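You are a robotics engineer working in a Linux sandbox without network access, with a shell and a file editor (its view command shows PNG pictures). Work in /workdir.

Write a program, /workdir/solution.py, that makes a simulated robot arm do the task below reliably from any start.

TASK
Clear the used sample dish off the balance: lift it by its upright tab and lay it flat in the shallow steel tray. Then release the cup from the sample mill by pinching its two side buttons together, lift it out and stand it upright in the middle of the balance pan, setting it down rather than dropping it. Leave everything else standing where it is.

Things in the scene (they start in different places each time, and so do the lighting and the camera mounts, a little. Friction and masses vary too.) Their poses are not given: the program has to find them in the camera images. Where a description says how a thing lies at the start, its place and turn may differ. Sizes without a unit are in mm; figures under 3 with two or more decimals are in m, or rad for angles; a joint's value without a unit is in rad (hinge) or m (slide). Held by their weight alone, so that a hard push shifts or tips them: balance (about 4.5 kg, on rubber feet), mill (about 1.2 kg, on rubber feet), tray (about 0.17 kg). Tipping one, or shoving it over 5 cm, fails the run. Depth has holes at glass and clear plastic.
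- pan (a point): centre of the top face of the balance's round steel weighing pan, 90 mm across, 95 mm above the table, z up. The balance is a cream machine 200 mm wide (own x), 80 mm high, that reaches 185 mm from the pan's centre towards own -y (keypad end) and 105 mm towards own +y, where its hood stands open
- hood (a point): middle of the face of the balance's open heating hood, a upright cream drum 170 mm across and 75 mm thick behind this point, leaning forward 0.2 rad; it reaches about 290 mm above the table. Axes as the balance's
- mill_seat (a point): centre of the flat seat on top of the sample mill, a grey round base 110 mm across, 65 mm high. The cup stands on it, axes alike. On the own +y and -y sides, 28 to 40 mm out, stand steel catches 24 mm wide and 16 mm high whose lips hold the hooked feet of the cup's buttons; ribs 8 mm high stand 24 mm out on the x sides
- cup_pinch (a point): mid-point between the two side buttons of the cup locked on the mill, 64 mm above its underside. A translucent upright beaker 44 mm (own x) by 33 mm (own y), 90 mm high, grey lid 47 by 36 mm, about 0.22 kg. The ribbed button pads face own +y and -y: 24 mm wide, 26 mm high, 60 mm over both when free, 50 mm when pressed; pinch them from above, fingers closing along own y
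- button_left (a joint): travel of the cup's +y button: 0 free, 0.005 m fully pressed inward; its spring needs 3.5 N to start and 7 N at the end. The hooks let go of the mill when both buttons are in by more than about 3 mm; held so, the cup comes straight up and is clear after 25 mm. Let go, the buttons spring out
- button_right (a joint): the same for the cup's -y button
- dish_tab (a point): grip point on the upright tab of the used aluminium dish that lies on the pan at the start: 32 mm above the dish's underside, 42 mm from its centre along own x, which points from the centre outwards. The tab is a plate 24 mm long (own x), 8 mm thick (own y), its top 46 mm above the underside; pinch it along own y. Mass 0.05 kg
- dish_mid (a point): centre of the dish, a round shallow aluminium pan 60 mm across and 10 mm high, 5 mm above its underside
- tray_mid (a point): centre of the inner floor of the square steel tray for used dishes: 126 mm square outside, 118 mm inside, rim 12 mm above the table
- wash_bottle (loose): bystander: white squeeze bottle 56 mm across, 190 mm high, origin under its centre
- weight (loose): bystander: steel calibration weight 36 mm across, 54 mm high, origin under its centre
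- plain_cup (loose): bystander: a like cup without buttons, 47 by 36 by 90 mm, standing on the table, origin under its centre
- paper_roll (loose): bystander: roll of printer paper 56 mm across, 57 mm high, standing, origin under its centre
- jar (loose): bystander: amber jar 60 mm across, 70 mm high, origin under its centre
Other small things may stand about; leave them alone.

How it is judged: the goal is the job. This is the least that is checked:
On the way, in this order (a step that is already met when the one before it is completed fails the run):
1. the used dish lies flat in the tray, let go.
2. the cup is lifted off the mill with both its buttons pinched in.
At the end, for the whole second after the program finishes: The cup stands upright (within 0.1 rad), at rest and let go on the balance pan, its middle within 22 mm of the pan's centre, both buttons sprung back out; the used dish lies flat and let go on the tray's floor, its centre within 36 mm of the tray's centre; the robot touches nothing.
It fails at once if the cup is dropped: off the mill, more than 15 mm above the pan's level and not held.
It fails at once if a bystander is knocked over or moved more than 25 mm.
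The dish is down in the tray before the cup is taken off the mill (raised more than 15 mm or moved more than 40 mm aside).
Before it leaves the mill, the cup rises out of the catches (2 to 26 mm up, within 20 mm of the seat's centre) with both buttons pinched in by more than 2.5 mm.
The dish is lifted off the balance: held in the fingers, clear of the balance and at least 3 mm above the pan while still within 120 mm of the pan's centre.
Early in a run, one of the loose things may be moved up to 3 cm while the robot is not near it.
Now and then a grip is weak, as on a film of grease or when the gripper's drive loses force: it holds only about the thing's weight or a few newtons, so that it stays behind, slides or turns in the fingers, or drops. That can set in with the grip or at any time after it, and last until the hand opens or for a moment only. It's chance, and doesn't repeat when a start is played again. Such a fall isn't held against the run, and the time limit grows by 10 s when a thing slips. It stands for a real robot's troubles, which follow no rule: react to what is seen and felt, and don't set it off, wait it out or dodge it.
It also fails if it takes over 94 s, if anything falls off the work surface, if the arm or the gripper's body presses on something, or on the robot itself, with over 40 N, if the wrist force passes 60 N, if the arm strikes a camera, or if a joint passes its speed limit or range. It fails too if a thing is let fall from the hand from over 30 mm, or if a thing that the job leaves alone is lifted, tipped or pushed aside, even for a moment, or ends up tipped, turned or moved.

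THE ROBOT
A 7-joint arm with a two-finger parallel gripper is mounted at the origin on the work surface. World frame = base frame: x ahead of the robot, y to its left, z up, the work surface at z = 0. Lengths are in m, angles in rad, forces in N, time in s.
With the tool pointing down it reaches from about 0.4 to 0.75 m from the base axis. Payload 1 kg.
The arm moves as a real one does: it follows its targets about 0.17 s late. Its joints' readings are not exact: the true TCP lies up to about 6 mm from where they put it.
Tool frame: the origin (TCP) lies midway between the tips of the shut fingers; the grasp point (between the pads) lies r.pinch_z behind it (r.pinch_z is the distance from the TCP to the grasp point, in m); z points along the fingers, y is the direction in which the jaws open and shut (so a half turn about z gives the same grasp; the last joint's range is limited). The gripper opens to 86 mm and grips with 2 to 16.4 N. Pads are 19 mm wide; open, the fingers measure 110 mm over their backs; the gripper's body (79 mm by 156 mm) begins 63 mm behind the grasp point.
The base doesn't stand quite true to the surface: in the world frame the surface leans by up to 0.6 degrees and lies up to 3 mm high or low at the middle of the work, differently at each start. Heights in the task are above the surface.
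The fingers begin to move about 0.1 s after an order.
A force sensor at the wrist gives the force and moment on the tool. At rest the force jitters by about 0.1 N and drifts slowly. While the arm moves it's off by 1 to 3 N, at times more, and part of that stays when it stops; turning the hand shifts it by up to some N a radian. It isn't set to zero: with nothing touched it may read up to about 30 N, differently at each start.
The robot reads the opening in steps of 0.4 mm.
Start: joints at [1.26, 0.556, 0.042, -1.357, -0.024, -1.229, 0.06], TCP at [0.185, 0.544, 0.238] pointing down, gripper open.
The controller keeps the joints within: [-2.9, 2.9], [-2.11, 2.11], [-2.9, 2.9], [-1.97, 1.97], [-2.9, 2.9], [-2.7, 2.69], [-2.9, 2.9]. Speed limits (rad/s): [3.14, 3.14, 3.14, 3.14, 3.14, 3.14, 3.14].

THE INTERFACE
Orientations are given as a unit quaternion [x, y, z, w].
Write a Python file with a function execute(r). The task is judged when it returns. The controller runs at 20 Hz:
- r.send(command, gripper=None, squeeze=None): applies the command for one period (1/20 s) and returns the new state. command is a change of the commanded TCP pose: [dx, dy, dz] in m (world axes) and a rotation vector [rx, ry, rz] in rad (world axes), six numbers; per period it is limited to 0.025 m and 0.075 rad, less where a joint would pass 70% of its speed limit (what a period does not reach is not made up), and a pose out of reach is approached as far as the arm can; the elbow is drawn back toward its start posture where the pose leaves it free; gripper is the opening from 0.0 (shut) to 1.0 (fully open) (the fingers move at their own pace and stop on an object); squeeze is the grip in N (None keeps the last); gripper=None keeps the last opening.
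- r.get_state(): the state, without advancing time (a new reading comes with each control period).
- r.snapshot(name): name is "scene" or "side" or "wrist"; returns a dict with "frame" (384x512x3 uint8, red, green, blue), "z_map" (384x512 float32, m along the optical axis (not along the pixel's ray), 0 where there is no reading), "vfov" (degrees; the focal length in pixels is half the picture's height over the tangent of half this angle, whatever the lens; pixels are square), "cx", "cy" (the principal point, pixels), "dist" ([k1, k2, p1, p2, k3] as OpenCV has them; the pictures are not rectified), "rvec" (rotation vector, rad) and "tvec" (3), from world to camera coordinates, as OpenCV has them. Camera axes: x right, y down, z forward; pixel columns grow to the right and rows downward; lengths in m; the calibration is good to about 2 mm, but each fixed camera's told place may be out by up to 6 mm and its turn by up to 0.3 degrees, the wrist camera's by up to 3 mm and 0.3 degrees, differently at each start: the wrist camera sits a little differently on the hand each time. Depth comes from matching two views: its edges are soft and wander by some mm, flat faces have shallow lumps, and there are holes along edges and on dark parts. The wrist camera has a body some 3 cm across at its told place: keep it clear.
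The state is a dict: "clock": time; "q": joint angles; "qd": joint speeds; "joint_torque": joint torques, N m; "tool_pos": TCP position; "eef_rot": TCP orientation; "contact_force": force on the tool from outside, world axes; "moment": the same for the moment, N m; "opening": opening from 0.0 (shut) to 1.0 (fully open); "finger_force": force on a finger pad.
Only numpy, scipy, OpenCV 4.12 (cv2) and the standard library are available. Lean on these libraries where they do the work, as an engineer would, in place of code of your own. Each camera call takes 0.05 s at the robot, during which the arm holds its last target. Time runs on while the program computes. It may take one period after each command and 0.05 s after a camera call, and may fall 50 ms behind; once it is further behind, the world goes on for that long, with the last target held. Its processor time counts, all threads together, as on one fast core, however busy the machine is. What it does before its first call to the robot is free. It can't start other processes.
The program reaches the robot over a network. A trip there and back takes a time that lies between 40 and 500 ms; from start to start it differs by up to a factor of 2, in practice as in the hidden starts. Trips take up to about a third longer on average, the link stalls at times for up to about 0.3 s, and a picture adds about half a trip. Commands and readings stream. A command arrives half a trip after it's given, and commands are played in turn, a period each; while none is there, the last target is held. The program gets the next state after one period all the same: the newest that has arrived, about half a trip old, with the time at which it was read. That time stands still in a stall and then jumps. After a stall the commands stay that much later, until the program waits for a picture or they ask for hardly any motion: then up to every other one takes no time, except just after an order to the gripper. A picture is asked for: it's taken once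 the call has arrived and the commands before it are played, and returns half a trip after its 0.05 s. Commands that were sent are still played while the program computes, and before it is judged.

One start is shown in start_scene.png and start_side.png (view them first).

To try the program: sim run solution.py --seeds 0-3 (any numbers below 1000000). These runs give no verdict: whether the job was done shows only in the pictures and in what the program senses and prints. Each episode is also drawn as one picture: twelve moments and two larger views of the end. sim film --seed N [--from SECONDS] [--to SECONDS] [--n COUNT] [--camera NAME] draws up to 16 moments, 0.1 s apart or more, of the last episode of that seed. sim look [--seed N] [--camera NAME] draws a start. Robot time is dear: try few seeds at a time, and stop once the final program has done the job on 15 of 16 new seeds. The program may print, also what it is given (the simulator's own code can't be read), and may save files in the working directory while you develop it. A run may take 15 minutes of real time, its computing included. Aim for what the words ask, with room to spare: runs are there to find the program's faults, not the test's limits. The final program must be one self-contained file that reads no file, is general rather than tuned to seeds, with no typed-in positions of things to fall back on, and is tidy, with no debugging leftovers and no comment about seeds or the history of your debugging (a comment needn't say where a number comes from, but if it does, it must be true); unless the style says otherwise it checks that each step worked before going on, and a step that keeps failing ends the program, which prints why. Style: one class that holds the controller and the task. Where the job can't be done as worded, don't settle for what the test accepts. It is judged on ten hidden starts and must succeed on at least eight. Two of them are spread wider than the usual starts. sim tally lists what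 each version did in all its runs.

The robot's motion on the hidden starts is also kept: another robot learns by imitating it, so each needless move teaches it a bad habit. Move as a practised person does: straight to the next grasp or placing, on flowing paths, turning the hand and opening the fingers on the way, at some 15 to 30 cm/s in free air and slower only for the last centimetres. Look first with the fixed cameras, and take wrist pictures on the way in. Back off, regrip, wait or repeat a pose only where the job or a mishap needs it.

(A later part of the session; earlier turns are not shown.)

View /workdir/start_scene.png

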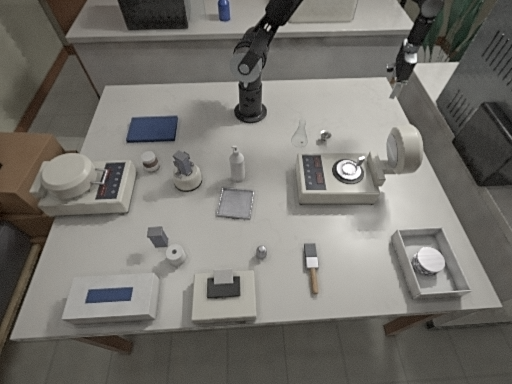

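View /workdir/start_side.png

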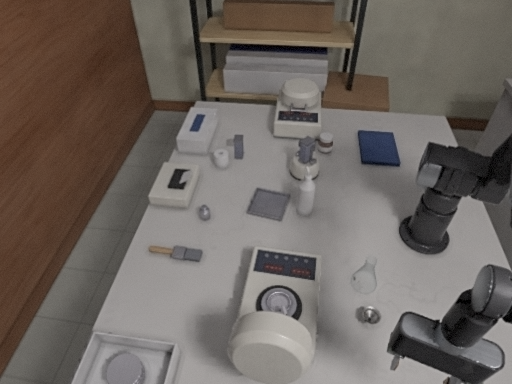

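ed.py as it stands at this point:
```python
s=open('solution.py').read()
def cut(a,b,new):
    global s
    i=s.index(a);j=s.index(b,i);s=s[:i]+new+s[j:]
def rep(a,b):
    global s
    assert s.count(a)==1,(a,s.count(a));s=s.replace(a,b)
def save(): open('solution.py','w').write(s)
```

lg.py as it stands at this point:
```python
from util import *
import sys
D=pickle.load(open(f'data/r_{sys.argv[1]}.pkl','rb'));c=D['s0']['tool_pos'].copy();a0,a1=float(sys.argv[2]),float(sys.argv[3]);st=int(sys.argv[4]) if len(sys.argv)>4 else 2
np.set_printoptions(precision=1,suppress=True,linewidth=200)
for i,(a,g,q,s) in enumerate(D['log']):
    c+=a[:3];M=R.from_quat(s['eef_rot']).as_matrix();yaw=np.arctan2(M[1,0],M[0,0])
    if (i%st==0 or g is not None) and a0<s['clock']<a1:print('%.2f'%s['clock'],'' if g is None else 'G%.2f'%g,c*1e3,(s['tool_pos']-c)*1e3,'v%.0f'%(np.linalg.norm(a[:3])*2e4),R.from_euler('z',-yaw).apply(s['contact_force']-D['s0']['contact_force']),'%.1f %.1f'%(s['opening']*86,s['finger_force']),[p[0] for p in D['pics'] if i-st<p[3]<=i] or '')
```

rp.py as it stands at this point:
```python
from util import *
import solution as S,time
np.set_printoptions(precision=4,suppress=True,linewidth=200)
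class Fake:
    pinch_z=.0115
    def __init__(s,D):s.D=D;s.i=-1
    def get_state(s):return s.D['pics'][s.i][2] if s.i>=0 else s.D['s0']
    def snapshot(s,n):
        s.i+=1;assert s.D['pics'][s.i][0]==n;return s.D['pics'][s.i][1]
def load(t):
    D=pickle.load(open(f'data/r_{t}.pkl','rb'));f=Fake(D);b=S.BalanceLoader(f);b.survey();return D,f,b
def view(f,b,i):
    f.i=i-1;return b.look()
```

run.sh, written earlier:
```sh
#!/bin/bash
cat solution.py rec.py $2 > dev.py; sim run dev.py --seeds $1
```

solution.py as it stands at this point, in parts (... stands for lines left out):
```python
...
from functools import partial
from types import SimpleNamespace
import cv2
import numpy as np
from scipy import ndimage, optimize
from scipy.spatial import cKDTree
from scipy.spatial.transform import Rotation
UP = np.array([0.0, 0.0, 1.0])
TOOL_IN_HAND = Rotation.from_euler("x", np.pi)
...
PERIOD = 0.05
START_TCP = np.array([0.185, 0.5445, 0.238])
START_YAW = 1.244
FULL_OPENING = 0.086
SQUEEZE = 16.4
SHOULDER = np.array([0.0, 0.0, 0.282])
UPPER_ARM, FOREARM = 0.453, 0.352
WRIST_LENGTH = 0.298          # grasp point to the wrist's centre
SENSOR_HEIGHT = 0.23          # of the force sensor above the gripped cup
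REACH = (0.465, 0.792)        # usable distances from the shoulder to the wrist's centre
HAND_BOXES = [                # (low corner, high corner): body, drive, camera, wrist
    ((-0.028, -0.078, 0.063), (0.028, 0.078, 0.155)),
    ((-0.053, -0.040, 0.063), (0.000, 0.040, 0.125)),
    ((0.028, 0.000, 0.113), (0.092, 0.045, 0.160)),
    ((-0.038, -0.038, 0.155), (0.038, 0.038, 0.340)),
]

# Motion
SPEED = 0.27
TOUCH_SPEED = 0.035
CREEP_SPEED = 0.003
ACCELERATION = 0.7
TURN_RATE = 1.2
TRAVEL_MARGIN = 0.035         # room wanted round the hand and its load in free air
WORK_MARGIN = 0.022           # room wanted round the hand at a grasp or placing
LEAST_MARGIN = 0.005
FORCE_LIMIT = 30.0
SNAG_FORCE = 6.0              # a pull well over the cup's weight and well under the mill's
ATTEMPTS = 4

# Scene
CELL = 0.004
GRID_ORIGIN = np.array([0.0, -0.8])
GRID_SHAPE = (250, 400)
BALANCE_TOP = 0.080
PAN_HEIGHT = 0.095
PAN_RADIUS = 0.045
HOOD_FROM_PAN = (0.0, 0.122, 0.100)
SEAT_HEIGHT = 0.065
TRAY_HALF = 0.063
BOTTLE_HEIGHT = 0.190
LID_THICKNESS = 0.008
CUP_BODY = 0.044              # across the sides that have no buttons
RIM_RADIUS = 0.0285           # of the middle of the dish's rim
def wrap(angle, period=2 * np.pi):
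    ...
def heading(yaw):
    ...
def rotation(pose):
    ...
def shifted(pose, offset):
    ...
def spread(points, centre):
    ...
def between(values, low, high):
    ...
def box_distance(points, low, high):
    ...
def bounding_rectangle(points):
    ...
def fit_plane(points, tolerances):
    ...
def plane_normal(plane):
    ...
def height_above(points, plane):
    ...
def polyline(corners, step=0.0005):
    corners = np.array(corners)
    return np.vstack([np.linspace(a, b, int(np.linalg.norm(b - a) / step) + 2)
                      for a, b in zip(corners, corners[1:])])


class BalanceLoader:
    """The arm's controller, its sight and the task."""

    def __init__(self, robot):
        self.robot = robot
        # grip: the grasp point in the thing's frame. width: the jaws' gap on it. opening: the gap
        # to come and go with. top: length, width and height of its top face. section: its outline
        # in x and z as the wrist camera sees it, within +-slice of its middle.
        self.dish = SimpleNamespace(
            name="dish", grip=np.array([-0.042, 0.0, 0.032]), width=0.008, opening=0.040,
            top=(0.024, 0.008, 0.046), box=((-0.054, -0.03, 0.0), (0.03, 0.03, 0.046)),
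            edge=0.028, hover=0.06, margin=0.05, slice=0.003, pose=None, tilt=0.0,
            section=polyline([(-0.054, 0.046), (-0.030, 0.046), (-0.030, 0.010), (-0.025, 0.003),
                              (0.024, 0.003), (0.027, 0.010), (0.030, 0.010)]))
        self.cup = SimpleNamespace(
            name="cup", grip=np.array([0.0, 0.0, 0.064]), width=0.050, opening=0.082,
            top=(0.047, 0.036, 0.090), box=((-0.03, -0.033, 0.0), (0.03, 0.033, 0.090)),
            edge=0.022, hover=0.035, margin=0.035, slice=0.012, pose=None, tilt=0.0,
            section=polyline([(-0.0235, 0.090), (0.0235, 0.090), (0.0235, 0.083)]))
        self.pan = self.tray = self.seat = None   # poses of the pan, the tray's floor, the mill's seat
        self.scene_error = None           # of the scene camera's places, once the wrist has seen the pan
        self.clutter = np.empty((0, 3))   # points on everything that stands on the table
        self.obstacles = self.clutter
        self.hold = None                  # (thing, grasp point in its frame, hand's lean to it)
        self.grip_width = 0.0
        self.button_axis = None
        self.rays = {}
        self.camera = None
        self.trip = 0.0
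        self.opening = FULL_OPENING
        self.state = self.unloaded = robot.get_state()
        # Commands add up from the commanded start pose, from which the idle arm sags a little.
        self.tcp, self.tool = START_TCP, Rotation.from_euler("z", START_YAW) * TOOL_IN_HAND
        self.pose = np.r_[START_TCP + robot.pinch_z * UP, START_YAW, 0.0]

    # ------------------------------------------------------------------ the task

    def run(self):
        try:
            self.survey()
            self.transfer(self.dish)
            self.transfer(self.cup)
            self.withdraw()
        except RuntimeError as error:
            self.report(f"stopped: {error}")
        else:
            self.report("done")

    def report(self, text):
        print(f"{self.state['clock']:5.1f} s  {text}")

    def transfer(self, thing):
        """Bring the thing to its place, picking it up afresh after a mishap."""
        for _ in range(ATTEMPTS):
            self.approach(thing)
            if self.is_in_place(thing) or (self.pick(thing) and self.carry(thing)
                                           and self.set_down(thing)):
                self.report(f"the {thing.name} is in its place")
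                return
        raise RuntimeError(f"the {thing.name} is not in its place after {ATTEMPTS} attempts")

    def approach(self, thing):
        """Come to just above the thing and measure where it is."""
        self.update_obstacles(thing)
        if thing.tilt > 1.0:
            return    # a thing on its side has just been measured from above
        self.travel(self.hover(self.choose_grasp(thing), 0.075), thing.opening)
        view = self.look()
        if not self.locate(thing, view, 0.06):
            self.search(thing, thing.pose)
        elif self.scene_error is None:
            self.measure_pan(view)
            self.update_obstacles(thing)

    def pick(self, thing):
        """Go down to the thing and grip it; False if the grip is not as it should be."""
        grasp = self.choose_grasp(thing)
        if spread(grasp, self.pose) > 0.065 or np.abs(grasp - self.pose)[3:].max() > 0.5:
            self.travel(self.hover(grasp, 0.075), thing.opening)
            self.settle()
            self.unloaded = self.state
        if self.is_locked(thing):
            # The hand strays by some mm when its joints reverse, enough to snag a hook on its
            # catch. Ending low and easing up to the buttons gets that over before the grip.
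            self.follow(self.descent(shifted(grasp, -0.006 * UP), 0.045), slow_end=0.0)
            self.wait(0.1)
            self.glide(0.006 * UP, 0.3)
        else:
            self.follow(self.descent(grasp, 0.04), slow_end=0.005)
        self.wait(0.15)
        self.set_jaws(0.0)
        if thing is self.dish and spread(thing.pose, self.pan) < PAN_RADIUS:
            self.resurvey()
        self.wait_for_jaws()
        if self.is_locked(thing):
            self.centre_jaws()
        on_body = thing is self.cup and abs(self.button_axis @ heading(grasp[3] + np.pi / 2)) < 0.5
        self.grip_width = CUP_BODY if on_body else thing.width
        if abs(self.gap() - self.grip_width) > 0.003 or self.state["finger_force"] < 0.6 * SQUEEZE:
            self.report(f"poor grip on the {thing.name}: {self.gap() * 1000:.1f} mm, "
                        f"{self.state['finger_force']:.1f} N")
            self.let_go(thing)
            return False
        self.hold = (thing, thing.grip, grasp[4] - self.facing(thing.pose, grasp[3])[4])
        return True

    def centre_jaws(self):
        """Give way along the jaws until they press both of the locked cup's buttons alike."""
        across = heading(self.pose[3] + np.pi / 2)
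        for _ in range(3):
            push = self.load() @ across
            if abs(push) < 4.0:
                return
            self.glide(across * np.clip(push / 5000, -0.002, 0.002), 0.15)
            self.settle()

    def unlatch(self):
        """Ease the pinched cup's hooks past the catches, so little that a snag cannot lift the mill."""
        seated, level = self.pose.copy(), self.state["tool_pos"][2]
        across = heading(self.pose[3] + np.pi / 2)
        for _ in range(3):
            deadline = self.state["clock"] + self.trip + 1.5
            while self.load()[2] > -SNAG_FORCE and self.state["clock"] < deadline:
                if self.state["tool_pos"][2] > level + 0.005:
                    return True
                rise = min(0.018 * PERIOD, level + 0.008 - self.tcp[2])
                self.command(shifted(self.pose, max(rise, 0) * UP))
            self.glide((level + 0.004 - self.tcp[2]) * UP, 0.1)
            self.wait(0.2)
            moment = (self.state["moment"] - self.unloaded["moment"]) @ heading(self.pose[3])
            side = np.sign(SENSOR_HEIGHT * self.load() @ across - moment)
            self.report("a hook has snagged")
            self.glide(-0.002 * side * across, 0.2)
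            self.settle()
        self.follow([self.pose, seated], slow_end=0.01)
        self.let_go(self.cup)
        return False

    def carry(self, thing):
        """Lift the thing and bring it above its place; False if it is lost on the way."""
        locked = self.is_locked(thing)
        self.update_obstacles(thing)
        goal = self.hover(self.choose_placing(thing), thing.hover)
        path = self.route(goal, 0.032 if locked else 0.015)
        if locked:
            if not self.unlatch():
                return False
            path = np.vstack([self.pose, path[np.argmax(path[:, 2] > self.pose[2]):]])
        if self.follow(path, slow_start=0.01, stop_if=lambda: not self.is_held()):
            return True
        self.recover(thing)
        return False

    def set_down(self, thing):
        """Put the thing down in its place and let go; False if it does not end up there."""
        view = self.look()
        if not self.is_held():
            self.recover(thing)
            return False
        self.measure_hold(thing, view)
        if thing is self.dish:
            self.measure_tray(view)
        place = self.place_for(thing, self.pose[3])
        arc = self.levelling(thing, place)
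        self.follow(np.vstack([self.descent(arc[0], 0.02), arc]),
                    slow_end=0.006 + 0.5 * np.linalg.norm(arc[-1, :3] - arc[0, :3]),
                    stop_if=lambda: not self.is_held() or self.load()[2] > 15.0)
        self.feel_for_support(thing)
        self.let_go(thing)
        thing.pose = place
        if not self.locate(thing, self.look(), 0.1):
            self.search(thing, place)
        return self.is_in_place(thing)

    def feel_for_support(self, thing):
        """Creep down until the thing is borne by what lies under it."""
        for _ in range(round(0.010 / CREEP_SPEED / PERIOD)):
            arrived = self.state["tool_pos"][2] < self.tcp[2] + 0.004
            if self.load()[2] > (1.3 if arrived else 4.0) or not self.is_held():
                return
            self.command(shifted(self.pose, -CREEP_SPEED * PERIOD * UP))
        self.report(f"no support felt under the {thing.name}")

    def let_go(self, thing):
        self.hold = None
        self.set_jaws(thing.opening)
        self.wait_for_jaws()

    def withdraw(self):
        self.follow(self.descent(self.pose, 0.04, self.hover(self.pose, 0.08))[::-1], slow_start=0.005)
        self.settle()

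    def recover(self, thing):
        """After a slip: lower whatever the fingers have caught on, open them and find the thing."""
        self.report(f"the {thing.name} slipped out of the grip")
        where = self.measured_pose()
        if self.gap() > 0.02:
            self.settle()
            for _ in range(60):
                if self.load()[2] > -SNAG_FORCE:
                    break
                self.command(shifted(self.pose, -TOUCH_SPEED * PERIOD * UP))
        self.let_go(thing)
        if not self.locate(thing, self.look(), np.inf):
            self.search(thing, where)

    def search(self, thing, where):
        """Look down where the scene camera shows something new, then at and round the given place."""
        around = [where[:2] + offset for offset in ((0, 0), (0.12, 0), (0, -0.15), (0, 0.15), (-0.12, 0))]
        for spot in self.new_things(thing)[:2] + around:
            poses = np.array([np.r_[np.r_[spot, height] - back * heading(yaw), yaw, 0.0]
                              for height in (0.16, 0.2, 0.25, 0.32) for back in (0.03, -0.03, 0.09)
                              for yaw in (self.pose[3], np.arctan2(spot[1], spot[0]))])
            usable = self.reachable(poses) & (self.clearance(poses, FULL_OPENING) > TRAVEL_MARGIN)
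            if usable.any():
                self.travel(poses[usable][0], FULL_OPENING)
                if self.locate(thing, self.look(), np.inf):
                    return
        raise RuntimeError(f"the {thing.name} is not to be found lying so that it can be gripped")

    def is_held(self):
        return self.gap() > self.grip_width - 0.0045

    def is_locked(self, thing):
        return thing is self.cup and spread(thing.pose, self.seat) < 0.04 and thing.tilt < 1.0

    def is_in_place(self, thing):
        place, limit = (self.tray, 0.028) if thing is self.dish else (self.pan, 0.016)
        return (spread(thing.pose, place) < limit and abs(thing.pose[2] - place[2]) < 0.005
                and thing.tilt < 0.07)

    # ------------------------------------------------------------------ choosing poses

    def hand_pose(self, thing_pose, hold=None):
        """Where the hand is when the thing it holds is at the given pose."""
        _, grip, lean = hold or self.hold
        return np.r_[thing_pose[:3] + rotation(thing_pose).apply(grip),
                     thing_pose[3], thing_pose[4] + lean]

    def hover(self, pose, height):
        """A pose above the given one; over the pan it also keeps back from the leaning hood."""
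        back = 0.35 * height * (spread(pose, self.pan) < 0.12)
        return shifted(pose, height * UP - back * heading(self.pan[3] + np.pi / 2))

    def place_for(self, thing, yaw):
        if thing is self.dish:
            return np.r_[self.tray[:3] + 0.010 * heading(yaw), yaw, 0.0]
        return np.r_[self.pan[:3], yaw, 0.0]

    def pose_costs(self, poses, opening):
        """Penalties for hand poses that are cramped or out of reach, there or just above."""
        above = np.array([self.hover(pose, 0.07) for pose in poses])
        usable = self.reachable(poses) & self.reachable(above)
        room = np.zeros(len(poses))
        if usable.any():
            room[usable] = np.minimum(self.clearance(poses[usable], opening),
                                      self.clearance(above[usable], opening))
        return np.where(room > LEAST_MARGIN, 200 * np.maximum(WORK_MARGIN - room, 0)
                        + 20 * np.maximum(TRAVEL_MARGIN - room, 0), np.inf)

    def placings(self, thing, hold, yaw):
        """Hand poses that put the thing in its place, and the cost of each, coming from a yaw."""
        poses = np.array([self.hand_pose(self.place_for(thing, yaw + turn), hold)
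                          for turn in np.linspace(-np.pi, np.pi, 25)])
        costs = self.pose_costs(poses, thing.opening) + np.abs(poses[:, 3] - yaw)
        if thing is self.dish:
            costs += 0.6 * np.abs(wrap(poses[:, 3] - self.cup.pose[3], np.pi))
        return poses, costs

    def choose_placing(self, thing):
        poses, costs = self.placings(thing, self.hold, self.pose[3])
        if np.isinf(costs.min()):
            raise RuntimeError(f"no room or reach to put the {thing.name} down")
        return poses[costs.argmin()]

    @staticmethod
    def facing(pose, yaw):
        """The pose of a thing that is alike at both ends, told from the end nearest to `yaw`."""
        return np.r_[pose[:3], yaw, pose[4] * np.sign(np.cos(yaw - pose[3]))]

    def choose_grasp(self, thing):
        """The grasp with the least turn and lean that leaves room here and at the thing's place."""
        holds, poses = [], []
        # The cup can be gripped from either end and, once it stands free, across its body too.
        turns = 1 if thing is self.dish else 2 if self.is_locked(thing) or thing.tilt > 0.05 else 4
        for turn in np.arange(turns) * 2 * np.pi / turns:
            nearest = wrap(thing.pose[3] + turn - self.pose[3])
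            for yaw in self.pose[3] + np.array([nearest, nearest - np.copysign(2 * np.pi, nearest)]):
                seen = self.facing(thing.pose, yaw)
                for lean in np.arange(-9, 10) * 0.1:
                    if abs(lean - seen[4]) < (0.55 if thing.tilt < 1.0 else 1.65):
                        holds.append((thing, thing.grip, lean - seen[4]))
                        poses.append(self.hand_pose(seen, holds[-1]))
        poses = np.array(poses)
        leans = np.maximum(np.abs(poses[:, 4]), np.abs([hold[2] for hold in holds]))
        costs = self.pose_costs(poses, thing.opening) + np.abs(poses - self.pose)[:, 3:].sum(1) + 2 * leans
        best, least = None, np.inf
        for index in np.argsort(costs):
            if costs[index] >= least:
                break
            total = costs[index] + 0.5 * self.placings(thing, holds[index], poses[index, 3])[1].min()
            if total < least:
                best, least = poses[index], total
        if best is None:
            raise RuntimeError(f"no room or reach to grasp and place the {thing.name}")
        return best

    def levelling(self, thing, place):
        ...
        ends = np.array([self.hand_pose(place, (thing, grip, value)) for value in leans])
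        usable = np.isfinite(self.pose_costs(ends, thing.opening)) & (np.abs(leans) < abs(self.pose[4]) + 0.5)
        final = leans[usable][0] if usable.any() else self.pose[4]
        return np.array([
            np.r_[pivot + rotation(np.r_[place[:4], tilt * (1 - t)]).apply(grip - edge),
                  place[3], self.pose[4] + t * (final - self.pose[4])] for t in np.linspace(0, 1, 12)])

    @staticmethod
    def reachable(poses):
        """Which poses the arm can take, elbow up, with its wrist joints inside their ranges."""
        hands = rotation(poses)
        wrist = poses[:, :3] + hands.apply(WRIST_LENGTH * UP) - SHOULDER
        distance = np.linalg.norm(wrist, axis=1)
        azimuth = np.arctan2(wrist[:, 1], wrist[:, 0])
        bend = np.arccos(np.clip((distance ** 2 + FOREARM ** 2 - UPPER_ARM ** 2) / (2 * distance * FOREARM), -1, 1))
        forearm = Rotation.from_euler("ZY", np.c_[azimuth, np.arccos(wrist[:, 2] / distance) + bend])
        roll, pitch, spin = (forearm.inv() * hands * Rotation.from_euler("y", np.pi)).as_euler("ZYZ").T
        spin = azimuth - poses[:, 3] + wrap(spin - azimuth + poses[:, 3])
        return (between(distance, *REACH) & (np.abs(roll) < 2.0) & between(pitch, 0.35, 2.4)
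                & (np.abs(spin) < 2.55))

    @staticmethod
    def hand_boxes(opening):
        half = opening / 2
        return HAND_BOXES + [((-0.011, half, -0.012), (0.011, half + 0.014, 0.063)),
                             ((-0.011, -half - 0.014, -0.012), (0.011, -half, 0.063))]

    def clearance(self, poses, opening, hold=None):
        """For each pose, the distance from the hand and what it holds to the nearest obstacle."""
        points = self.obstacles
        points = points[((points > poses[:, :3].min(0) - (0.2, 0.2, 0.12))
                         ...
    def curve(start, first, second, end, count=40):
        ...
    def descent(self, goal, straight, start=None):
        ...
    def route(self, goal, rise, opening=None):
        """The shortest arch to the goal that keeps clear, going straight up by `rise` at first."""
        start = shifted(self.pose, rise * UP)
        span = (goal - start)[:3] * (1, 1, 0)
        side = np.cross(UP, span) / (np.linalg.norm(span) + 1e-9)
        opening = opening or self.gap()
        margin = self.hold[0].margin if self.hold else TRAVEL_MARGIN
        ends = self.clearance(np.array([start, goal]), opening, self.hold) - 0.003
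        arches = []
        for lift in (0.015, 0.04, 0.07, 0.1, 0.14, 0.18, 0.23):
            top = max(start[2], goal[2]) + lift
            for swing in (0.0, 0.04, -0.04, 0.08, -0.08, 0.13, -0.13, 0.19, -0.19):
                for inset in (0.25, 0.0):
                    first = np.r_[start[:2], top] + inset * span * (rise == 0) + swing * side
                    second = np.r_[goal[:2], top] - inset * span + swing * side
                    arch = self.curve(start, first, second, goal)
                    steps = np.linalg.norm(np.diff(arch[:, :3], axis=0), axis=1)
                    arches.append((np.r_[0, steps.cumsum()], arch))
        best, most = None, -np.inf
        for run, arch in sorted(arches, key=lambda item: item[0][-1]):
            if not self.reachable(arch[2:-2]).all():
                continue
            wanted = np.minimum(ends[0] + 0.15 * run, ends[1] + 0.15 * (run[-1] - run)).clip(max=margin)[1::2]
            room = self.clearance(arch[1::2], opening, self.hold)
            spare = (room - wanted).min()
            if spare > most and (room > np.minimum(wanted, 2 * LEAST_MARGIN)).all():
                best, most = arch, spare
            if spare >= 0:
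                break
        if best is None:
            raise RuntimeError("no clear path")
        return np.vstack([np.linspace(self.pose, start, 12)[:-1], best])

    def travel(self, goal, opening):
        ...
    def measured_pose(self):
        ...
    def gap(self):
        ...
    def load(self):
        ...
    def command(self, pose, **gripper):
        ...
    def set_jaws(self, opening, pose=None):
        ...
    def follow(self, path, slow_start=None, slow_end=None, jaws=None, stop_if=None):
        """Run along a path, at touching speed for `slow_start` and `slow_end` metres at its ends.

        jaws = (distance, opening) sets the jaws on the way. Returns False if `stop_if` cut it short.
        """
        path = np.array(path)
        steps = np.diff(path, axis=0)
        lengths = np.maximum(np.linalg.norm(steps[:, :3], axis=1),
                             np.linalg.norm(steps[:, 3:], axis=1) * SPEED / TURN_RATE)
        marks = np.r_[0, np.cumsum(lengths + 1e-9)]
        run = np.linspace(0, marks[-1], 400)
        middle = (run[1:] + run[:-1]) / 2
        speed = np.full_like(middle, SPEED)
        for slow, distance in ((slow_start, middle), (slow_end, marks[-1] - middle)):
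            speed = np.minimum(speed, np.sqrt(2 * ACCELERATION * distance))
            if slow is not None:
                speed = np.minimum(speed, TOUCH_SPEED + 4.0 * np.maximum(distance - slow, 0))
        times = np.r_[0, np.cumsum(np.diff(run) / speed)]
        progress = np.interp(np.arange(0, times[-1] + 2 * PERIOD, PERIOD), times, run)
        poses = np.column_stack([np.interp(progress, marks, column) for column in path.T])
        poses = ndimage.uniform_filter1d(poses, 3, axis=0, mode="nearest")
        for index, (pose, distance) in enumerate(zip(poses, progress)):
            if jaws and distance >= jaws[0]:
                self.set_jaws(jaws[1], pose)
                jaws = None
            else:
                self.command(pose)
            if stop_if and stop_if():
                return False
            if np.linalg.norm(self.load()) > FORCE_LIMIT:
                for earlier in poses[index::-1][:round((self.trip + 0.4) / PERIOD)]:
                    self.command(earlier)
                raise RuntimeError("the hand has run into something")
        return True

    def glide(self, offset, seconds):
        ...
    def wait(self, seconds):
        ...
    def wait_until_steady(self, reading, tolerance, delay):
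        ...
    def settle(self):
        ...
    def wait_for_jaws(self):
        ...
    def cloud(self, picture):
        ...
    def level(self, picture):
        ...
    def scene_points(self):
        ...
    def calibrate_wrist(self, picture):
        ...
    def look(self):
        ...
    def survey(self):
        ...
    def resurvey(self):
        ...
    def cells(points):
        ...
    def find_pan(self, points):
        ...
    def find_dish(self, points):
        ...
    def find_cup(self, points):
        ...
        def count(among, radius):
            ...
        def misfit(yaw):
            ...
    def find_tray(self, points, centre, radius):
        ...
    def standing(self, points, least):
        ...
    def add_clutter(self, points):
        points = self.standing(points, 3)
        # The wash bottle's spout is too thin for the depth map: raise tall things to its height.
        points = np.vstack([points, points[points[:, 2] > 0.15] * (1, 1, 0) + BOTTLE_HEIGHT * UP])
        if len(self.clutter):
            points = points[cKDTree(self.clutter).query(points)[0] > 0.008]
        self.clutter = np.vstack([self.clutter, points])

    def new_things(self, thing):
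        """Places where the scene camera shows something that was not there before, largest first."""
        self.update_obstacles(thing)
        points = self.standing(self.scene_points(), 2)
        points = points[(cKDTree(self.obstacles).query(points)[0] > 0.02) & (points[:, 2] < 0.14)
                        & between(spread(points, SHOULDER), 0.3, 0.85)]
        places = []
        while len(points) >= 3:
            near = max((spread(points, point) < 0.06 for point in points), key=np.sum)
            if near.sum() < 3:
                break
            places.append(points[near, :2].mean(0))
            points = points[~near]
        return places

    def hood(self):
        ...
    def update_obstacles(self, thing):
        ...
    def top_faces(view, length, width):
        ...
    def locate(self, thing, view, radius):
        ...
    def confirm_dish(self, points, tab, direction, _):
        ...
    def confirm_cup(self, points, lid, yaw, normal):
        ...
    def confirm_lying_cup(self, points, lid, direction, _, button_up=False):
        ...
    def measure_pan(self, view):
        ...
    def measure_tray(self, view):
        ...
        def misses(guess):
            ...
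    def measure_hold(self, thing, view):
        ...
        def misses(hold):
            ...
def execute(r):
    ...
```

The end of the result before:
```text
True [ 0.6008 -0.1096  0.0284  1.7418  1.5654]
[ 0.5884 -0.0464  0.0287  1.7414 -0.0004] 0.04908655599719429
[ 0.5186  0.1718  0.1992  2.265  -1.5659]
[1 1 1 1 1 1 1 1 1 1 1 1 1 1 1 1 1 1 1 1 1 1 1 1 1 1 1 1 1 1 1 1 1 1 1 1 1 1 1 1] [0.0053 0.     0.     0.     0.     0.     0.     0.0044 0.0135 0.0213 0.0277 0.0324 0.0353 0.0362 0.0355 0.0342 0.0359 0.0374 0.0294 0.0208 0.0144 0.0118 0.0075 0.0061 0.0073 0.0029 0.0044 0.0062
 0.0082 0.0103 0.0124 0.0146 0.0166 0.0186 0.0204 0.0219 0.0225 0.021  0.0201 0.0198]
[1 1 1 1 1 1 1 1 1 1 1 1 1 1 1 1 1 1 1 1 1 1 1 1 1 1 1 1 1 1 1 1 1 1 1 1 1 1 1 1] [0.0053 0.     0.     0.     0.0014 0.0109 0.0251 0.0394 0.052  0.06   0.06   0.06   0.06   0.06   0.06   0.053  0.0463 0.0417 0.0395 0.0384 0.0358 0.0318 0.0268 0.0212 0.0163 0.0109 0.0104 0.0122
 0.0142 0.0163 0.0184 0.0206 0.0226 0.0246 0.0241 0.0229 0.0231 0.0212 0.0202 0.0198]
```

```bash
cd /workdir; python3 - <<'E'
from ed import *
rep("""        if best is None:
            raise RuntimeError("no clear path")
        return np.vstack([np.linspace(self.pose, start, 12)[:-1], best])
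""","""        if best is not None:
            return np.vstack([np.linspace(self.pose, start, 12)[:-1], best])
        if rise > 0.12:
            raise RuntimeError("no clear path")
        return self.route(goal, rise + 0.06, opening)
""")
rep("        for spot in self.new_things(thing)[:2] + around:","        for spot in self.new_things(thing, where)[:2] + around:")
rep("    def new_things(self, thing):\n        \"\"\"Places where the scene camera shows something that was not there before, largest first.\"\"\"","    def new_things(self, thing, where):\n        \"\"\"Places near the given one where the scene camera shows something new, largest first.\"\"\"")
rep("""(points[:, 2] < 0.14)
                        & between(spread(points, SHOULDER), 0.3, 0.85)]""","""between(points[:, 2], 0.025, 0.14)
                        & (spread(points, where) < 0.28)]""")
rep("""            self.search(thing, where)

    def search""","""            self.search(thing, thing.pose if spread(where, thing.pose) < 0.08 else where)
        self.recheck_dish |= bool(thing is self.cup and spread(thing.pose, self.tray) < 0.15)

    def search""")
rep("""            self.transfer(self.cup)
""","""            self.transfer(self.cup)
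            if self.recheck_dish:
                self.transfer(self.dish)
""")
rep("        self.button_axis = None\n","        self.button_axis = None\n        self.recheck_dish = False\n")
save()
E
rm data/r_*; ./run.sh 100-111 | grep -v drawn
```

```text
seed 100: ran (24.95 s, 0.33 s of it while the program computed)
  peaks (forces smoothed over 0.04 s; joint_speed as a share of its limit): {'wrist_N': 4.85, 'joint_speed': 0.27}
  printed:
     10.8 s  the dish is in its place
     21.5 s  the cup is in its place
     23.0 s  done
    TAG 145531
seed 101: ran (29.06 s, 0.45 s of it while the program computed)
  peaks (forces smoothed over 0.04 s; joint_speed as a share of its limit): {'wrist_N': 3.91, 'joint_speed': 0.41}
  printed:
      5.8 s  poor grip on the dish: 7.9 mm, 9.2 N
     15.8 s  the dish is in its place
     25.4 s  the cup is in its place
     27.0 s  done
    TAG 128671
seed 102: ran (24.35 s, 0.39 s of it while the program computed)
  peaks (forces smoothed over 0.04 s; joint_speed as a share of its limit): {'wrist_N': 5.93, 'joint_speed': 0.38}
  printed:
     11.2 s  the dish is in its place
     20.9 s  the cup is in its place
     22.4 s  done
    TAG 125313
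seed 103: ran (25.12 s, 0.48 s of it while the program computed)
  peaks (forces smoothed over 0.04 s; joint_speed as a share of its limit): {'wrist_N': 4.14, 'joint_speed': 0.36}
  printed:
     11.2 s  the dish is in its place
     21.4 s  the cup is in its place
     23.1 s  done
    TAG 029102
seed 104: ran (24.57 s, 0.4 s of it while the program computed)
  peaks (forces smoothed over 0.04 s; joint_speed as a share of its limit): {'wrist_N': 4.97, 'joint_speed': 0.17}
  printed:
     10.6 s  the dish is in its place
     21.0 s  the cup is in its place
     22.6 s  done
    TAG 024105
seed 105: ran (28.47 s, 0.66 s of it while the program computed)
  peaks (forces smoothed over 0.04 s; joint_speed as a share of its limit): {'wrist_N': 9.21, 'joint_speed': 0.54}
  printed:
     10.1 s  the dish has shifted in the grip, turning by 0.14 rad
     14.3 s  the dish is in its place
     24.8 s  the cup is in its place
     26.4 s  done
    TAG 051940
seed 106: ran (26.22 s, 0.48 s of it while the program computed)
  peaks (forces smoothed over 0.04 s; joint_speed as a share of its limit): {'wrist_N': 3.44, 'joint_speed': 0.26}
  printed:
     12.1 s  the dish is in its place
     22.6 s  the cup is in its place
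     24.1 s  done
    TAG 011970
seed 107: ran (25.07 s, 0.57 s of it while the program computed)
  peaks (forces smoothed over 0.04 s; joint_speed as a share of its limit): {'wrist_N': 4.96, 'joint_speed': 0.25}
  printed:
     11.1 s  the dish is in its place
     21.6 s  the cup is in its place
     23.2 s  done
    TAG 008655
seed 108: ran (25.79 s, 0.52 s of it while the program computed)
  peaks (forces smoothed over 0.04 s; joint_speed as a share of its limit): {'wrist_N': 5.81, 'joint_speed': 0.45}
  printed:
     11.9 s  the dish is in its place
     22.2 s  the cup is in its place
     23.8 s  done
    TAG 120588
seed 109: ran (25.05 s, 0.33 s of it while the program computed)
  peaks (forces smoothed over 0.04 s; joint_speed as a share of its limit): {'wrist_N': 3.59, 'joint_speed': 0.17}
  printed:
     10.0 s  the dish is in its place
     21.4 s  the cup is in its place
     23.1 s  done
    TAG 066594
seed 110: ran (24.42 s, 0.51 s of it while the program computed)
  peaks (forces smoothed over 0.04 s; joint_speed as a share of its limit): {'wrist_N': 3.35, 'joint_speed': 0.17}
  printed:
     10.7 s  the dish is in its place
     21.1 s  the cup is in its place
     22.5 s  done
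    TAG 089343
seed 111: ran (25.61 s, 0.33 s of it while the program computed)
  peaks (forces smoothed over 0.04 s; joint_speed as a share of its limit): {'wrist_N': 5.33, 'joint_speed': 0.26}
  printed:
     11.4 s  the dish is in its place
     22.1 s  the cup is in its place
     23.6 s  done
    TAG 074500
12 run
```

```bash
cd /workdir; python3 lg.py 128671 4.8 7 1; cat > paths.py <<'E'
from rp import *
ims=[]
for fn in sorted(glob.glob('data/r_*'))[:12]:
    t=fn[7:13];D,f,b=load(t);b.update_obstacles(b.dish);L=D['log'];p=np.array([l[3]['tool_pos'] for l in L]);ck=np.array([l[3]['clock'] for l in L])
    im=np.zeros((500,480,3),np.uint8);o=b.obstacles;o=o[np.argsort(o[:,2])]
    px=lambda q:(int((q[1]+.5)*420),int((q[0]-.15)*380));pz=lambda q:(int((q[1]+.5)*420),int(420-q[2]*420))
    for q in o:
        col=cv2.applyColorMap(np.uint8([[min(q[2]/.22,1)*255]]),cv2.COLORMAP_TURBO)[0,0].tolist()
        if q[0]<.8:cv2.circle(im,px(q),2,col,-1);cv2.circle(im,pz(q),1,(80,80,80),-1)
    for q in p:cv2.circle(im,px(q),1,(255,255,255),-1);cv2.circle(im,pz(q),1,(255,255,255),-1)
    tt=np.arange(0,ck[-1],.1);v=np.linalg.norm(np.diff(np.stack([np.interp(tt,ck,c) for c in p.T],1),axis=0),axis=1)/.1
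    cv2.polylines(im,[np.int32(np.c_[tt[1:]*18,498-v*230])],False,(0,255,0));cv2.putText(im,t,(5,15),0,.5,(255,255,255))
    Q=R.from_quat([l[3]['eef_rot'] for l in L]);e=(Q*S.TOOL_IN_HAND).as_euler('ZYX');yaw=np.unwrap(e[:,0])
    print(t,'yaw',[round(yaw[i],2) for i,l in enumerate(L) if l[1] is not None],'lean',e[:,1].max().round(2),e[:,1].min().round(2),'q7',np.abs([l[3]['q'][6] for l in L]).max().round(2))
    ims.append(im)
cv2.imwrite('m.png',np.vstack([np.hstack(ims[i:i+4]) for i in range(0,12,4)]))
E
python3 paths.py | sed 's/np.float64//g'
```

View /workdir/m.png

```text
4.85  [560.9 246.1 116. ] [ 0.8 -0.4 13.4] v0 [0.  0.2 0.4] 40.1 0.0 
4.89  [560.9 246.1 116. ] [ 0.9 -0.5 10.9] v0 [0.9 0.  0.2] 40.1 0.0 
4.96  [560.9 246.1 116. ] [ 1.  -0.4  7.7] v0 [ 0.5 -0.1 -0. ] 40.1 0.0 
5.01 G0.00 [560.9 246.1 116. ] [ 1.1 -0.4  5.7] v0 [ 0.4 -0.1  0. ] 40.1 0.0 
5.57  [560.9 246.1 116. ] [ 0.8 -0.4 -0.7] v0 [ 0.6 -0.3  0.2] 8.3 0.0 ['scene']
5.62  [560.9 246.1 116. ] [ 0.8 -0.4 -0.7] v0 [ 0.7 -0.3 -0. ] 7.9 16.4 
5.67  [560.9 246.1 116. ] [ 0.8 -0.4 -0.7] v0 [ 0.5 -0.2  0.6] 7.9 16.4 
5.72  [560.9 246.1 116. ] [ 0.8 -0.4 -0.7] v0 [ 0.6 -0.1  0.5] 7.9 16.4 
5.78  [560.9 246.1 116. ] [ 0.8 -0.3 -0.7] v0 [ 0.8 -0.2  0.2] 7.9 9.2 
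5.83 G0.47 [560.9 246.1 116. ] [ 0.8 -0.3 -0.8] v0 [ 0.4 -0.1  0.3] 7.9 1.9 
5.87  [560.9 246.1 116. ] [ 0.8 -0.4 -0.9] v0 [ 0.7 -0.3  0.4] 7.9 1.3 
5.91  [560.9 246.1 116. ] [ 0.6 -0.4 -1.1] v0 [ 0.4 -0.2  0.5] 7.9 1.2 
5.94  [560.9 246.1 116. ] [ 0.5 -0.4 -1.4] v0 [ 0.1 -0.3  0.6] 7.9 1.2 
6.03  [560.9 246.1 116. ] [ 0.4 -0.4 -1.8] v0 [0.2 0.1 0.4] 7.9 1.2 
6.08  [560.9 246.1 116. ] [ 0.3 -0.4 -2. ] v0 [0.3 0.1 0.4] 7.9 1.2 
6.12  [560.9 246.1 116. ] [ 0.2 -0.6 -2. ] v0 [-0.1 -0.2  0.2] 11.2 0.0 
6.17  [560.9 246.1 116. ] [ 0.3 -0.6 -1.5] v0 [0.2 0.  0.4] 18.0 0.0 
6.20  [560.9 246.1 116. ] [ 0.6 -0.6 -1.2] v0 [0.2 0.1 0.2] 22.0 0.0 
6.28  [560.9 246.1 116. ] [ 0.9 -0.5 -0.5] v0 [0.2 0.3 0.1] 34.6 0.0 
6.32  [560.9 246.1 116. ] [ 0.8 -0.4 -0.3] v0 [ 0.2  0.1 -0.1] 37.9 0.0 
6.38  [560.9 246.1 116.4] [ 0.8 -0.4 -0.5] v8 [ 0.3 -0.   0. ] 39.3 0.0 
6.42  [560.9 246.1 117.6] [ 0.8 -0.3 -1.6] v23 [ 0.6 -0.2  0. ] 39.7 0.0 
6.47  [560.9 246.1 119.6] [ 0.9 -0.3 -3.5] v40 [ 0.4 -0.1 -0.1] 40.1 0.0 
6.53  [560.9 246.1 122.3] [ 0.9 -0.4 -6.1] v54 [ 0.3 -0.2 -0.1] 40.1 0.0 
6.56  [560.9 246.1 125.6] [ 0.9 -0.3 -9.4] v67 [ 0.4 -0.2 -0. ] 40.1 0.0 
6.62  [560.9 246.1 129.7] [  0.9  -0.3 -13.4] v81 [ 0.4 -0.2 -0.1] 40.1 0.0 
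6.67  [560.9 246.1 134.6] [  0.9  -0.3 -18.3] v99 [ 0.3 -0.3 -0.1] 40.1 0.0 
6.72  [560.9 246.1 140.7] [  1.2  -0.1 -23.8] v121 [0.3 0.1 0. ] 40.1 0.0 
6.77  [560.9 246.1 148.1] [  1.4   0.  -30.3] v148 [ 1.   0.4 -0.2] 40.1 0.0 
6.81 G0.47 [560.9 245.7 157.1] [  0.7   0.1 -38.2] v181 [ 0.8  0.2 -0.1] 40.1 0.0 
6.85  [560.9 244.5 167.8] [ -0.2   0.8 -47.4] v214 [0.2 0.1 0.5] 40.1 0.0 
6.92  [561.  242.1 178.8] [ -1.8   2.5 -54.7] v226 [0.1 0.  0.1] 40.1 0.0 
6.97  [561.2 238.2 188.6] [ -2.3   6.3 -61.5] v211 [ 0.5  0.  -0.9] 40.1 0.0 
008655 yaw [(1.24), (-0.37), (-0.11), (-0.11), (1.17), (0.65)] lean 0.31 -0.01 q7 1.26
011970 yaw [(1.24), (-1.12), (-1.12), (-1.12), (-0.76), (-0.76)] lean 0.21 -0.01 q7 1.28
024105 yaw [(1.24), (0.07), (0.07), (0.07), (-0.2), (-0.2)] lean 0.02 -0.01 q7 0.72
029102 yaw [(1.24), (-0.53), (-0.79), (-0.79), (0.37), (0.37)] lean 0.32 -0.01 q7 0.73
051940 yaw [(1.24), (0.68), (0.94), (0.94), (0.1), (0.1)] lean 0.02 -0.14 q7 1.57
066594 yaw [(1.24), (0.11), (0.11), (0.11), (-0.02), (-0.01)] lean 0.03 -0.08 q7 0.66
074500 yaw [(1.24), (1.04), (1.04), (1.04), (1.13), (0.61)] lean 0.01 -0.01 q7 1.76
089343 yaw [(1.24), (0.91), (0.64), (0.65), (0.49), (0.49)] lean 0.03 -0.01 q7 1.3
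120588 yaw [(1.24), (-1.08), (-1.08), (-1.08), (-2.19), (-1.93)] lean 0.22 -0.01 q7 2.4
125313 yaw [(1.24), (1.05), (1.05), (1.05), (0.15), (0.15)] lean 0.02 -0.01 q7 1.54
128671 yaw [(1.24), (0.13), (0.13), (0.13), (0.14), (0.66), (0.66), (-0.32), (-0.32)] lean 0.03 -0.01 q7 1.07
145531 yaw [(1.24), (1.16), (1.16), (1.16), (0.98), (0.2)] lean 0.01 -0.01 q7 1.54
```

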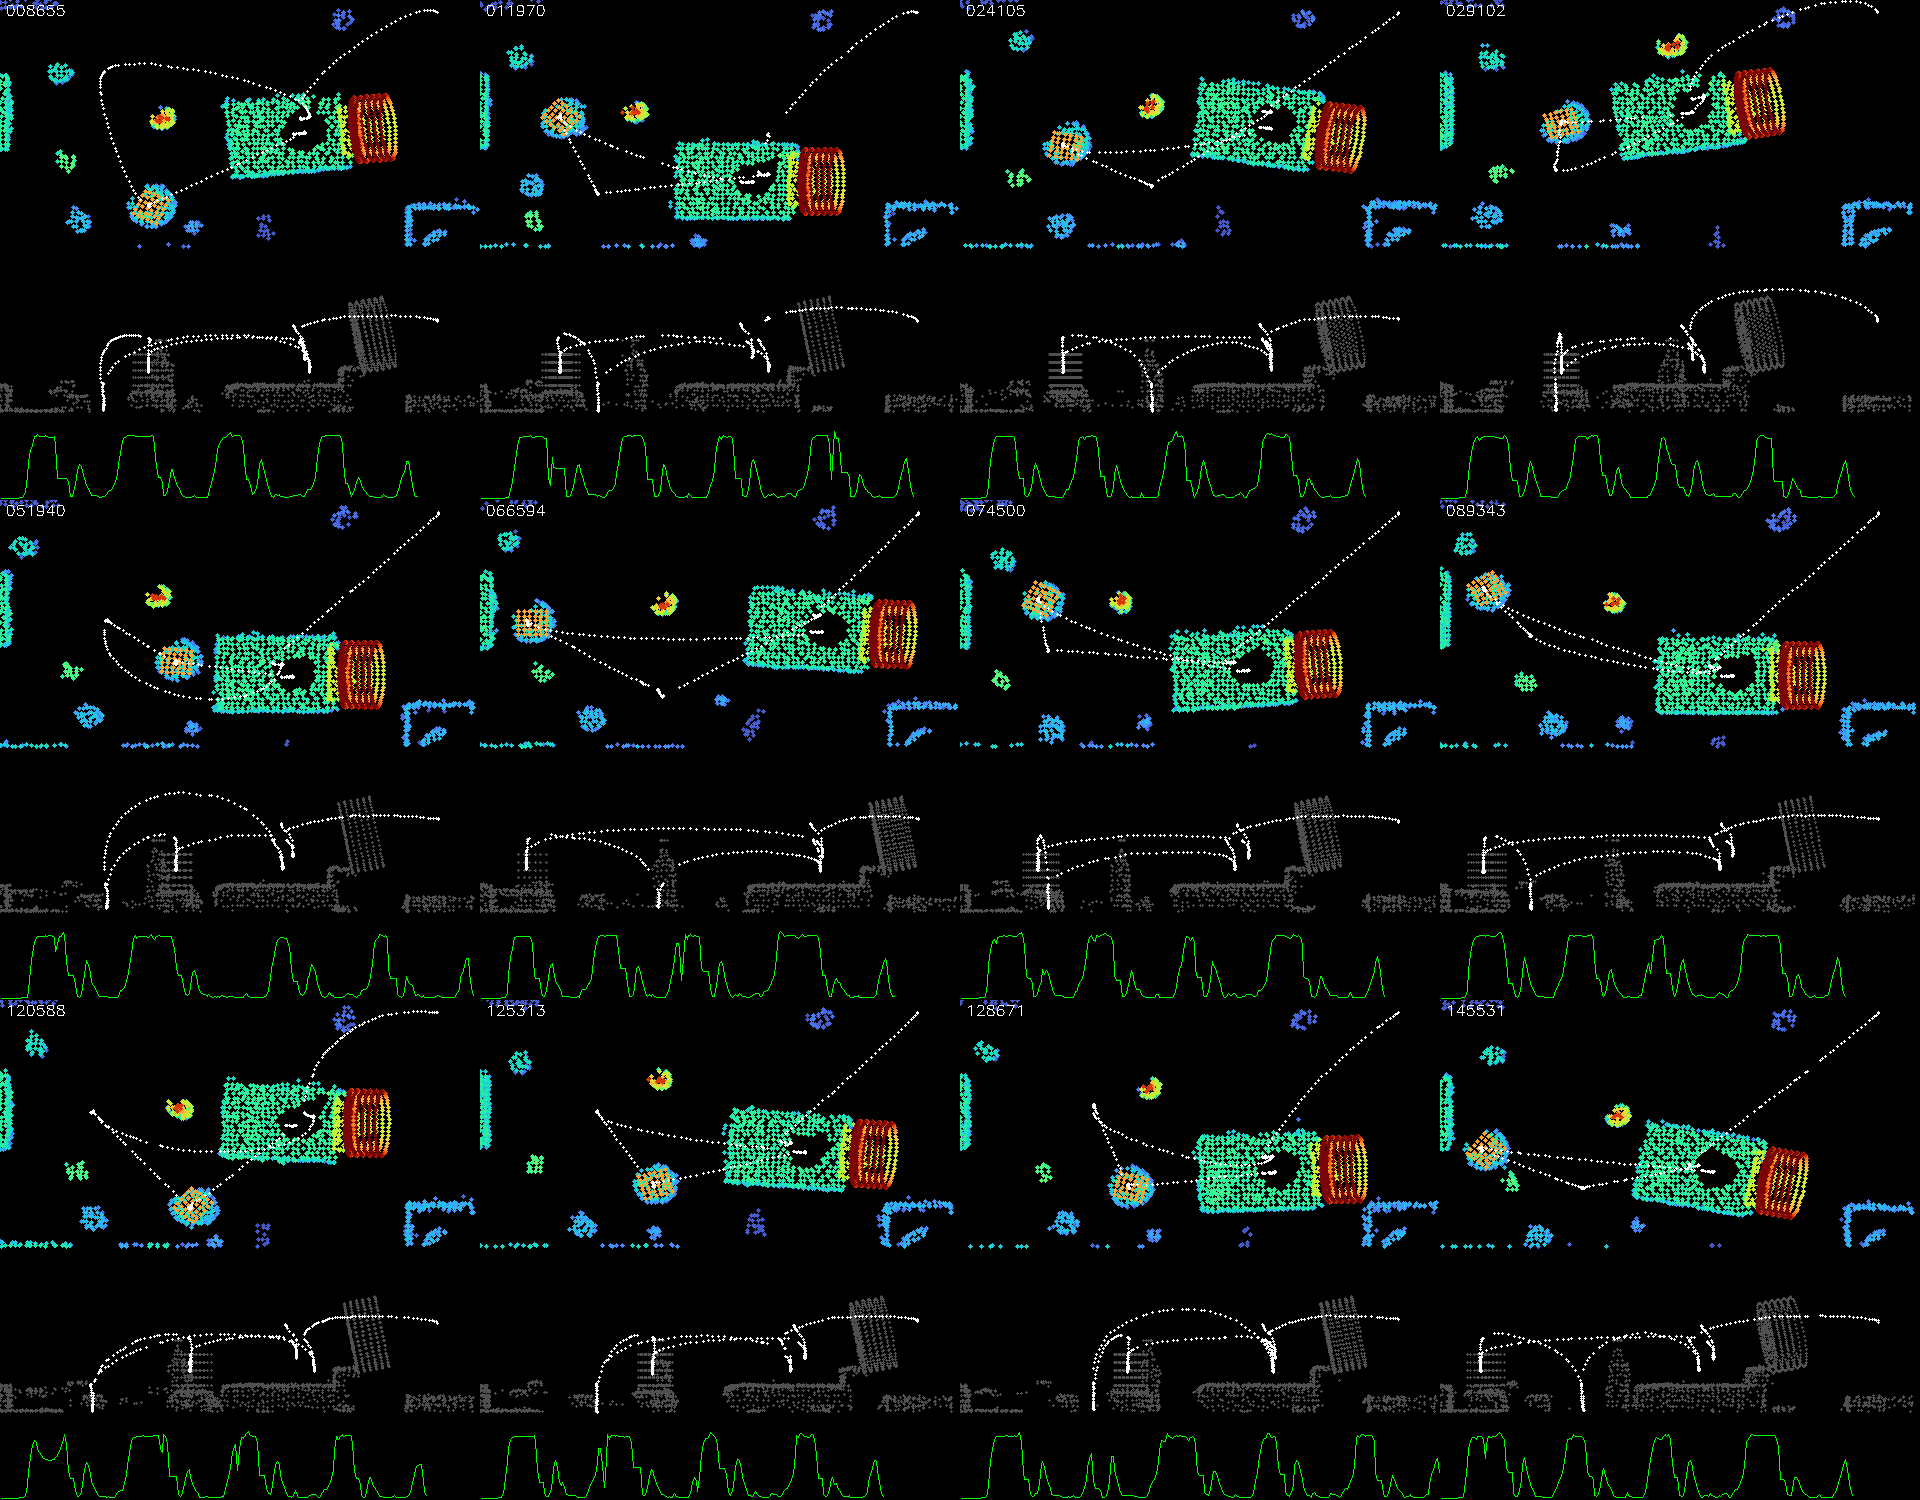

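```bash
cd /workdir; python3 - <<'E'
from ed import *
cut("    @staticmethod\n    def reachable","    @staticmethod\n    def hand_boxes",'''    @staticmethod
    def arm_angles(poses):
        """Rough base, elbow and three wrist joint angles for each pose, with the elbow up."""
        hands = rotation(poses)
        wrist = poses[:, :3] + hands.apply(WRIST_LENGTH * UP) - SHOULDER
        span = np.linalg.norm(wrist, axis=1)
        base = np.arctan2(wrist[:, 1], wrist[:, 0])
        elbow = np.arccos(np.clip((span ** 2 - UPPER_ARM ** 2 - FOREARM ** 2)
                                  / (2 * UPPER_ARM * FOREARM), -1, 1))
        droop = np.arctan2(UPPER_ARM * np.sin(elbow), FOREARM + UPPER_ARM * np.cos(elbow))
        forearm = Rotation.from_euler("ZY", np.c_[base, np.arccos(wrist[:, 2] / span) + droop])
        roll, pitch, spin = (forearm.inv() * hands * Rotation.from_euler("y", np.pi)).as_euler("ZYZ").T
        upright_spin = base - poses[:, 3]
        return np.c_[base, elbow, roll, pitch, upright_spin + wrap(spin - upright_spin)]

    def reachable(self, poses):
        return between(self.arm_angles(poses), *np.transpose(ARM_RANGES)).all(1)

''')
rep("REACH = (0.465, 0.792)        # usable distances from the shoulder to the wrist's centre\n","ARM_RANGES = [(-2.0, 2.0), (0.33, 1.93), (-2.0, 2.0), (0.35, 2.4), (-2.55, 2.55)]   # kept to in plans\n")
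rep("TURN_RATE = 1.2\n","TURN_RATE = 1.2\nJOINT_RATE = 1.5\n")
rep("""        lengths = np.maximum(np.linalg.norm(steps[:, :3], axis=1),
                             np.linalg.norm(steps[:, 3:], axis=1) * SPEED / TURN_RATE)
""","""        # A step that turns the hand or a joint much counts as longer, so that it takes longer.
        lengths = np.max([np.linalg.norm(steps[:, :3], axis=1),
                          np.linalg.norm(steps[:, 3:], axis=1) * SPEED / TURN_RATE,
                          np.abs(np.diff(self.arm_angles(path), axis=0)).max(1) * SPEED / JOINT_RATE], axis=0)
""")
cut("        best, most = None, -np.inf\n        for run, arch","        if best is not None:","""        best, least = None, np.inf
        for run, arch in sorted(arches, key=lambda item: item[0][-1]):
            if run[-1] >= least:
                break
            if not self.reachable(arch[2:-2]).all():
                continue
            wanted = np.minimum(ends[0] + 0.15 * run, ends[1] + 0.15 * (run[-1] - run)).clip(max=margin)[1::2]
            room = self.clearance(arch[1::2], opening, self.hold)
            cost = run[-1] + 15 * max((wanted - room).max(), 0)
            if cost < least and (room > np.minimum(wanted, 2 * LEAST_MARGIN)).all():
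                best, least = arch, cost
""")
save()
E
cat > stress.py <<'E'
from rp import *
import copy,collections
rng=np.random.default_rng(0);bad=collections.Counter();T=[];n=0;CL=[]
for fn in sorted(glob.glob('data/r_*')):
    D,f,b=load(fn[7:13]);cl0=b.clutter.copy();pan0,seat0,tray0=b.pan.copy(),b.seat.copy(),b.tray.copy();start=b.pose.copy()
    isb=np.abs(S.rotation(pan0).inv().apply(cl0-pan0[:3])[:,:2]-(0,-.02)).__lt__((.115,.18)).all(1);ism=S.spread(cl0,seat0)<.07
    for k in range(14):
        b.pan=pan0+np.r_[rng.uniform(-.05,.05,2),0,rng.uniform(-.2,.2),0];b.seat=seat0+np.r_[rng.uniform(-.05,.05,2),0,rng.uniform(-3,3),0];b.tray=tray0+np.r_[rng.uniform(-.05,.05,2),0,0,0]
        cl=cl0.copy();cl[isb]=(S.rotation(b.pan)*S.rotation(pan0).inv()).apply(cl0[isb]-pan0[:3])+b.pan[:3];cl[ism]+=(b.seat-seat0)[:3];b.clutter=cl
        if S.spread(cl,b.tray).min()<.075 or S.spread(cl[~ism],b.seat).min()<.065:continue
        n+=1;phi=rng.uniform(-1.9,1.9);b.dish.pose=np.r_[b.pan[:3],b.pan[3]+phi,0];b.cup.pose=b.seat.copy();b.pose=start.copy();b.hold=None;b.dish.tilt=b.cup.tilt=0
        st='';t0=time.process_time();info=[]
        try:
            for th in(b.dish,b.cup):
                b.state=dict(b.state,opening=th.width/.086)
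                b.update_obstacles(th);st=th.name+' grasp';g=b.choose_grasp(th);st=th.name+' go';p=b.route(b.hover(g,.075),0 if th is b.dish else .032,.086 if th is b.dish else .082);c=[b.clearance(p[12:],.082).min(),b.clearance(g[None],th.opening)[0]]
                b.pose=g;b.hold=(th,th.grip,g[4]);st=th.name+' place';pl=b.choose_placing(th);p=b.route(b.hover(pl,th.hover),.015 if th is b.dish else .032);c+=[b.clearance(p,th.width).min(),b.clearance(pl[None],th.opening)[0]]
                b.pose=pl;b.hold=None;th.pose=b.place_for(th,pl[3]);info+=c
            CL.append(info)
        except RuntimeError as e:print(st,e,'phi %.2f'%phi,'pan',b.pan[:4],'r seat %.3f tray %.3f'%(np.hypot(*b.seat[:2]),np.hypot(*b.tray[:2])))
        T.append(time.process_time()-t0)
print(n,np.percentile(T,[50,90,100]));print(np.percentile(CL,[0,5,50],axis=0))
E
OMP_NUM_THREADS=1 python3 stress.py
```

```text
118 [0.508  0.9121 1.2269]
[[0.0296 0.0178 0.0149 0.0195 0.0163 0.0325 0.0321 0.0213]
 [0.0345 0.0206 0.0191 0.0224 0.0181 0.0343 0.0332 0.0223]
 [0.0392 0.0279 0.0276 0.0482 0.0203 0.0378 0.0349 0.0252]]
```

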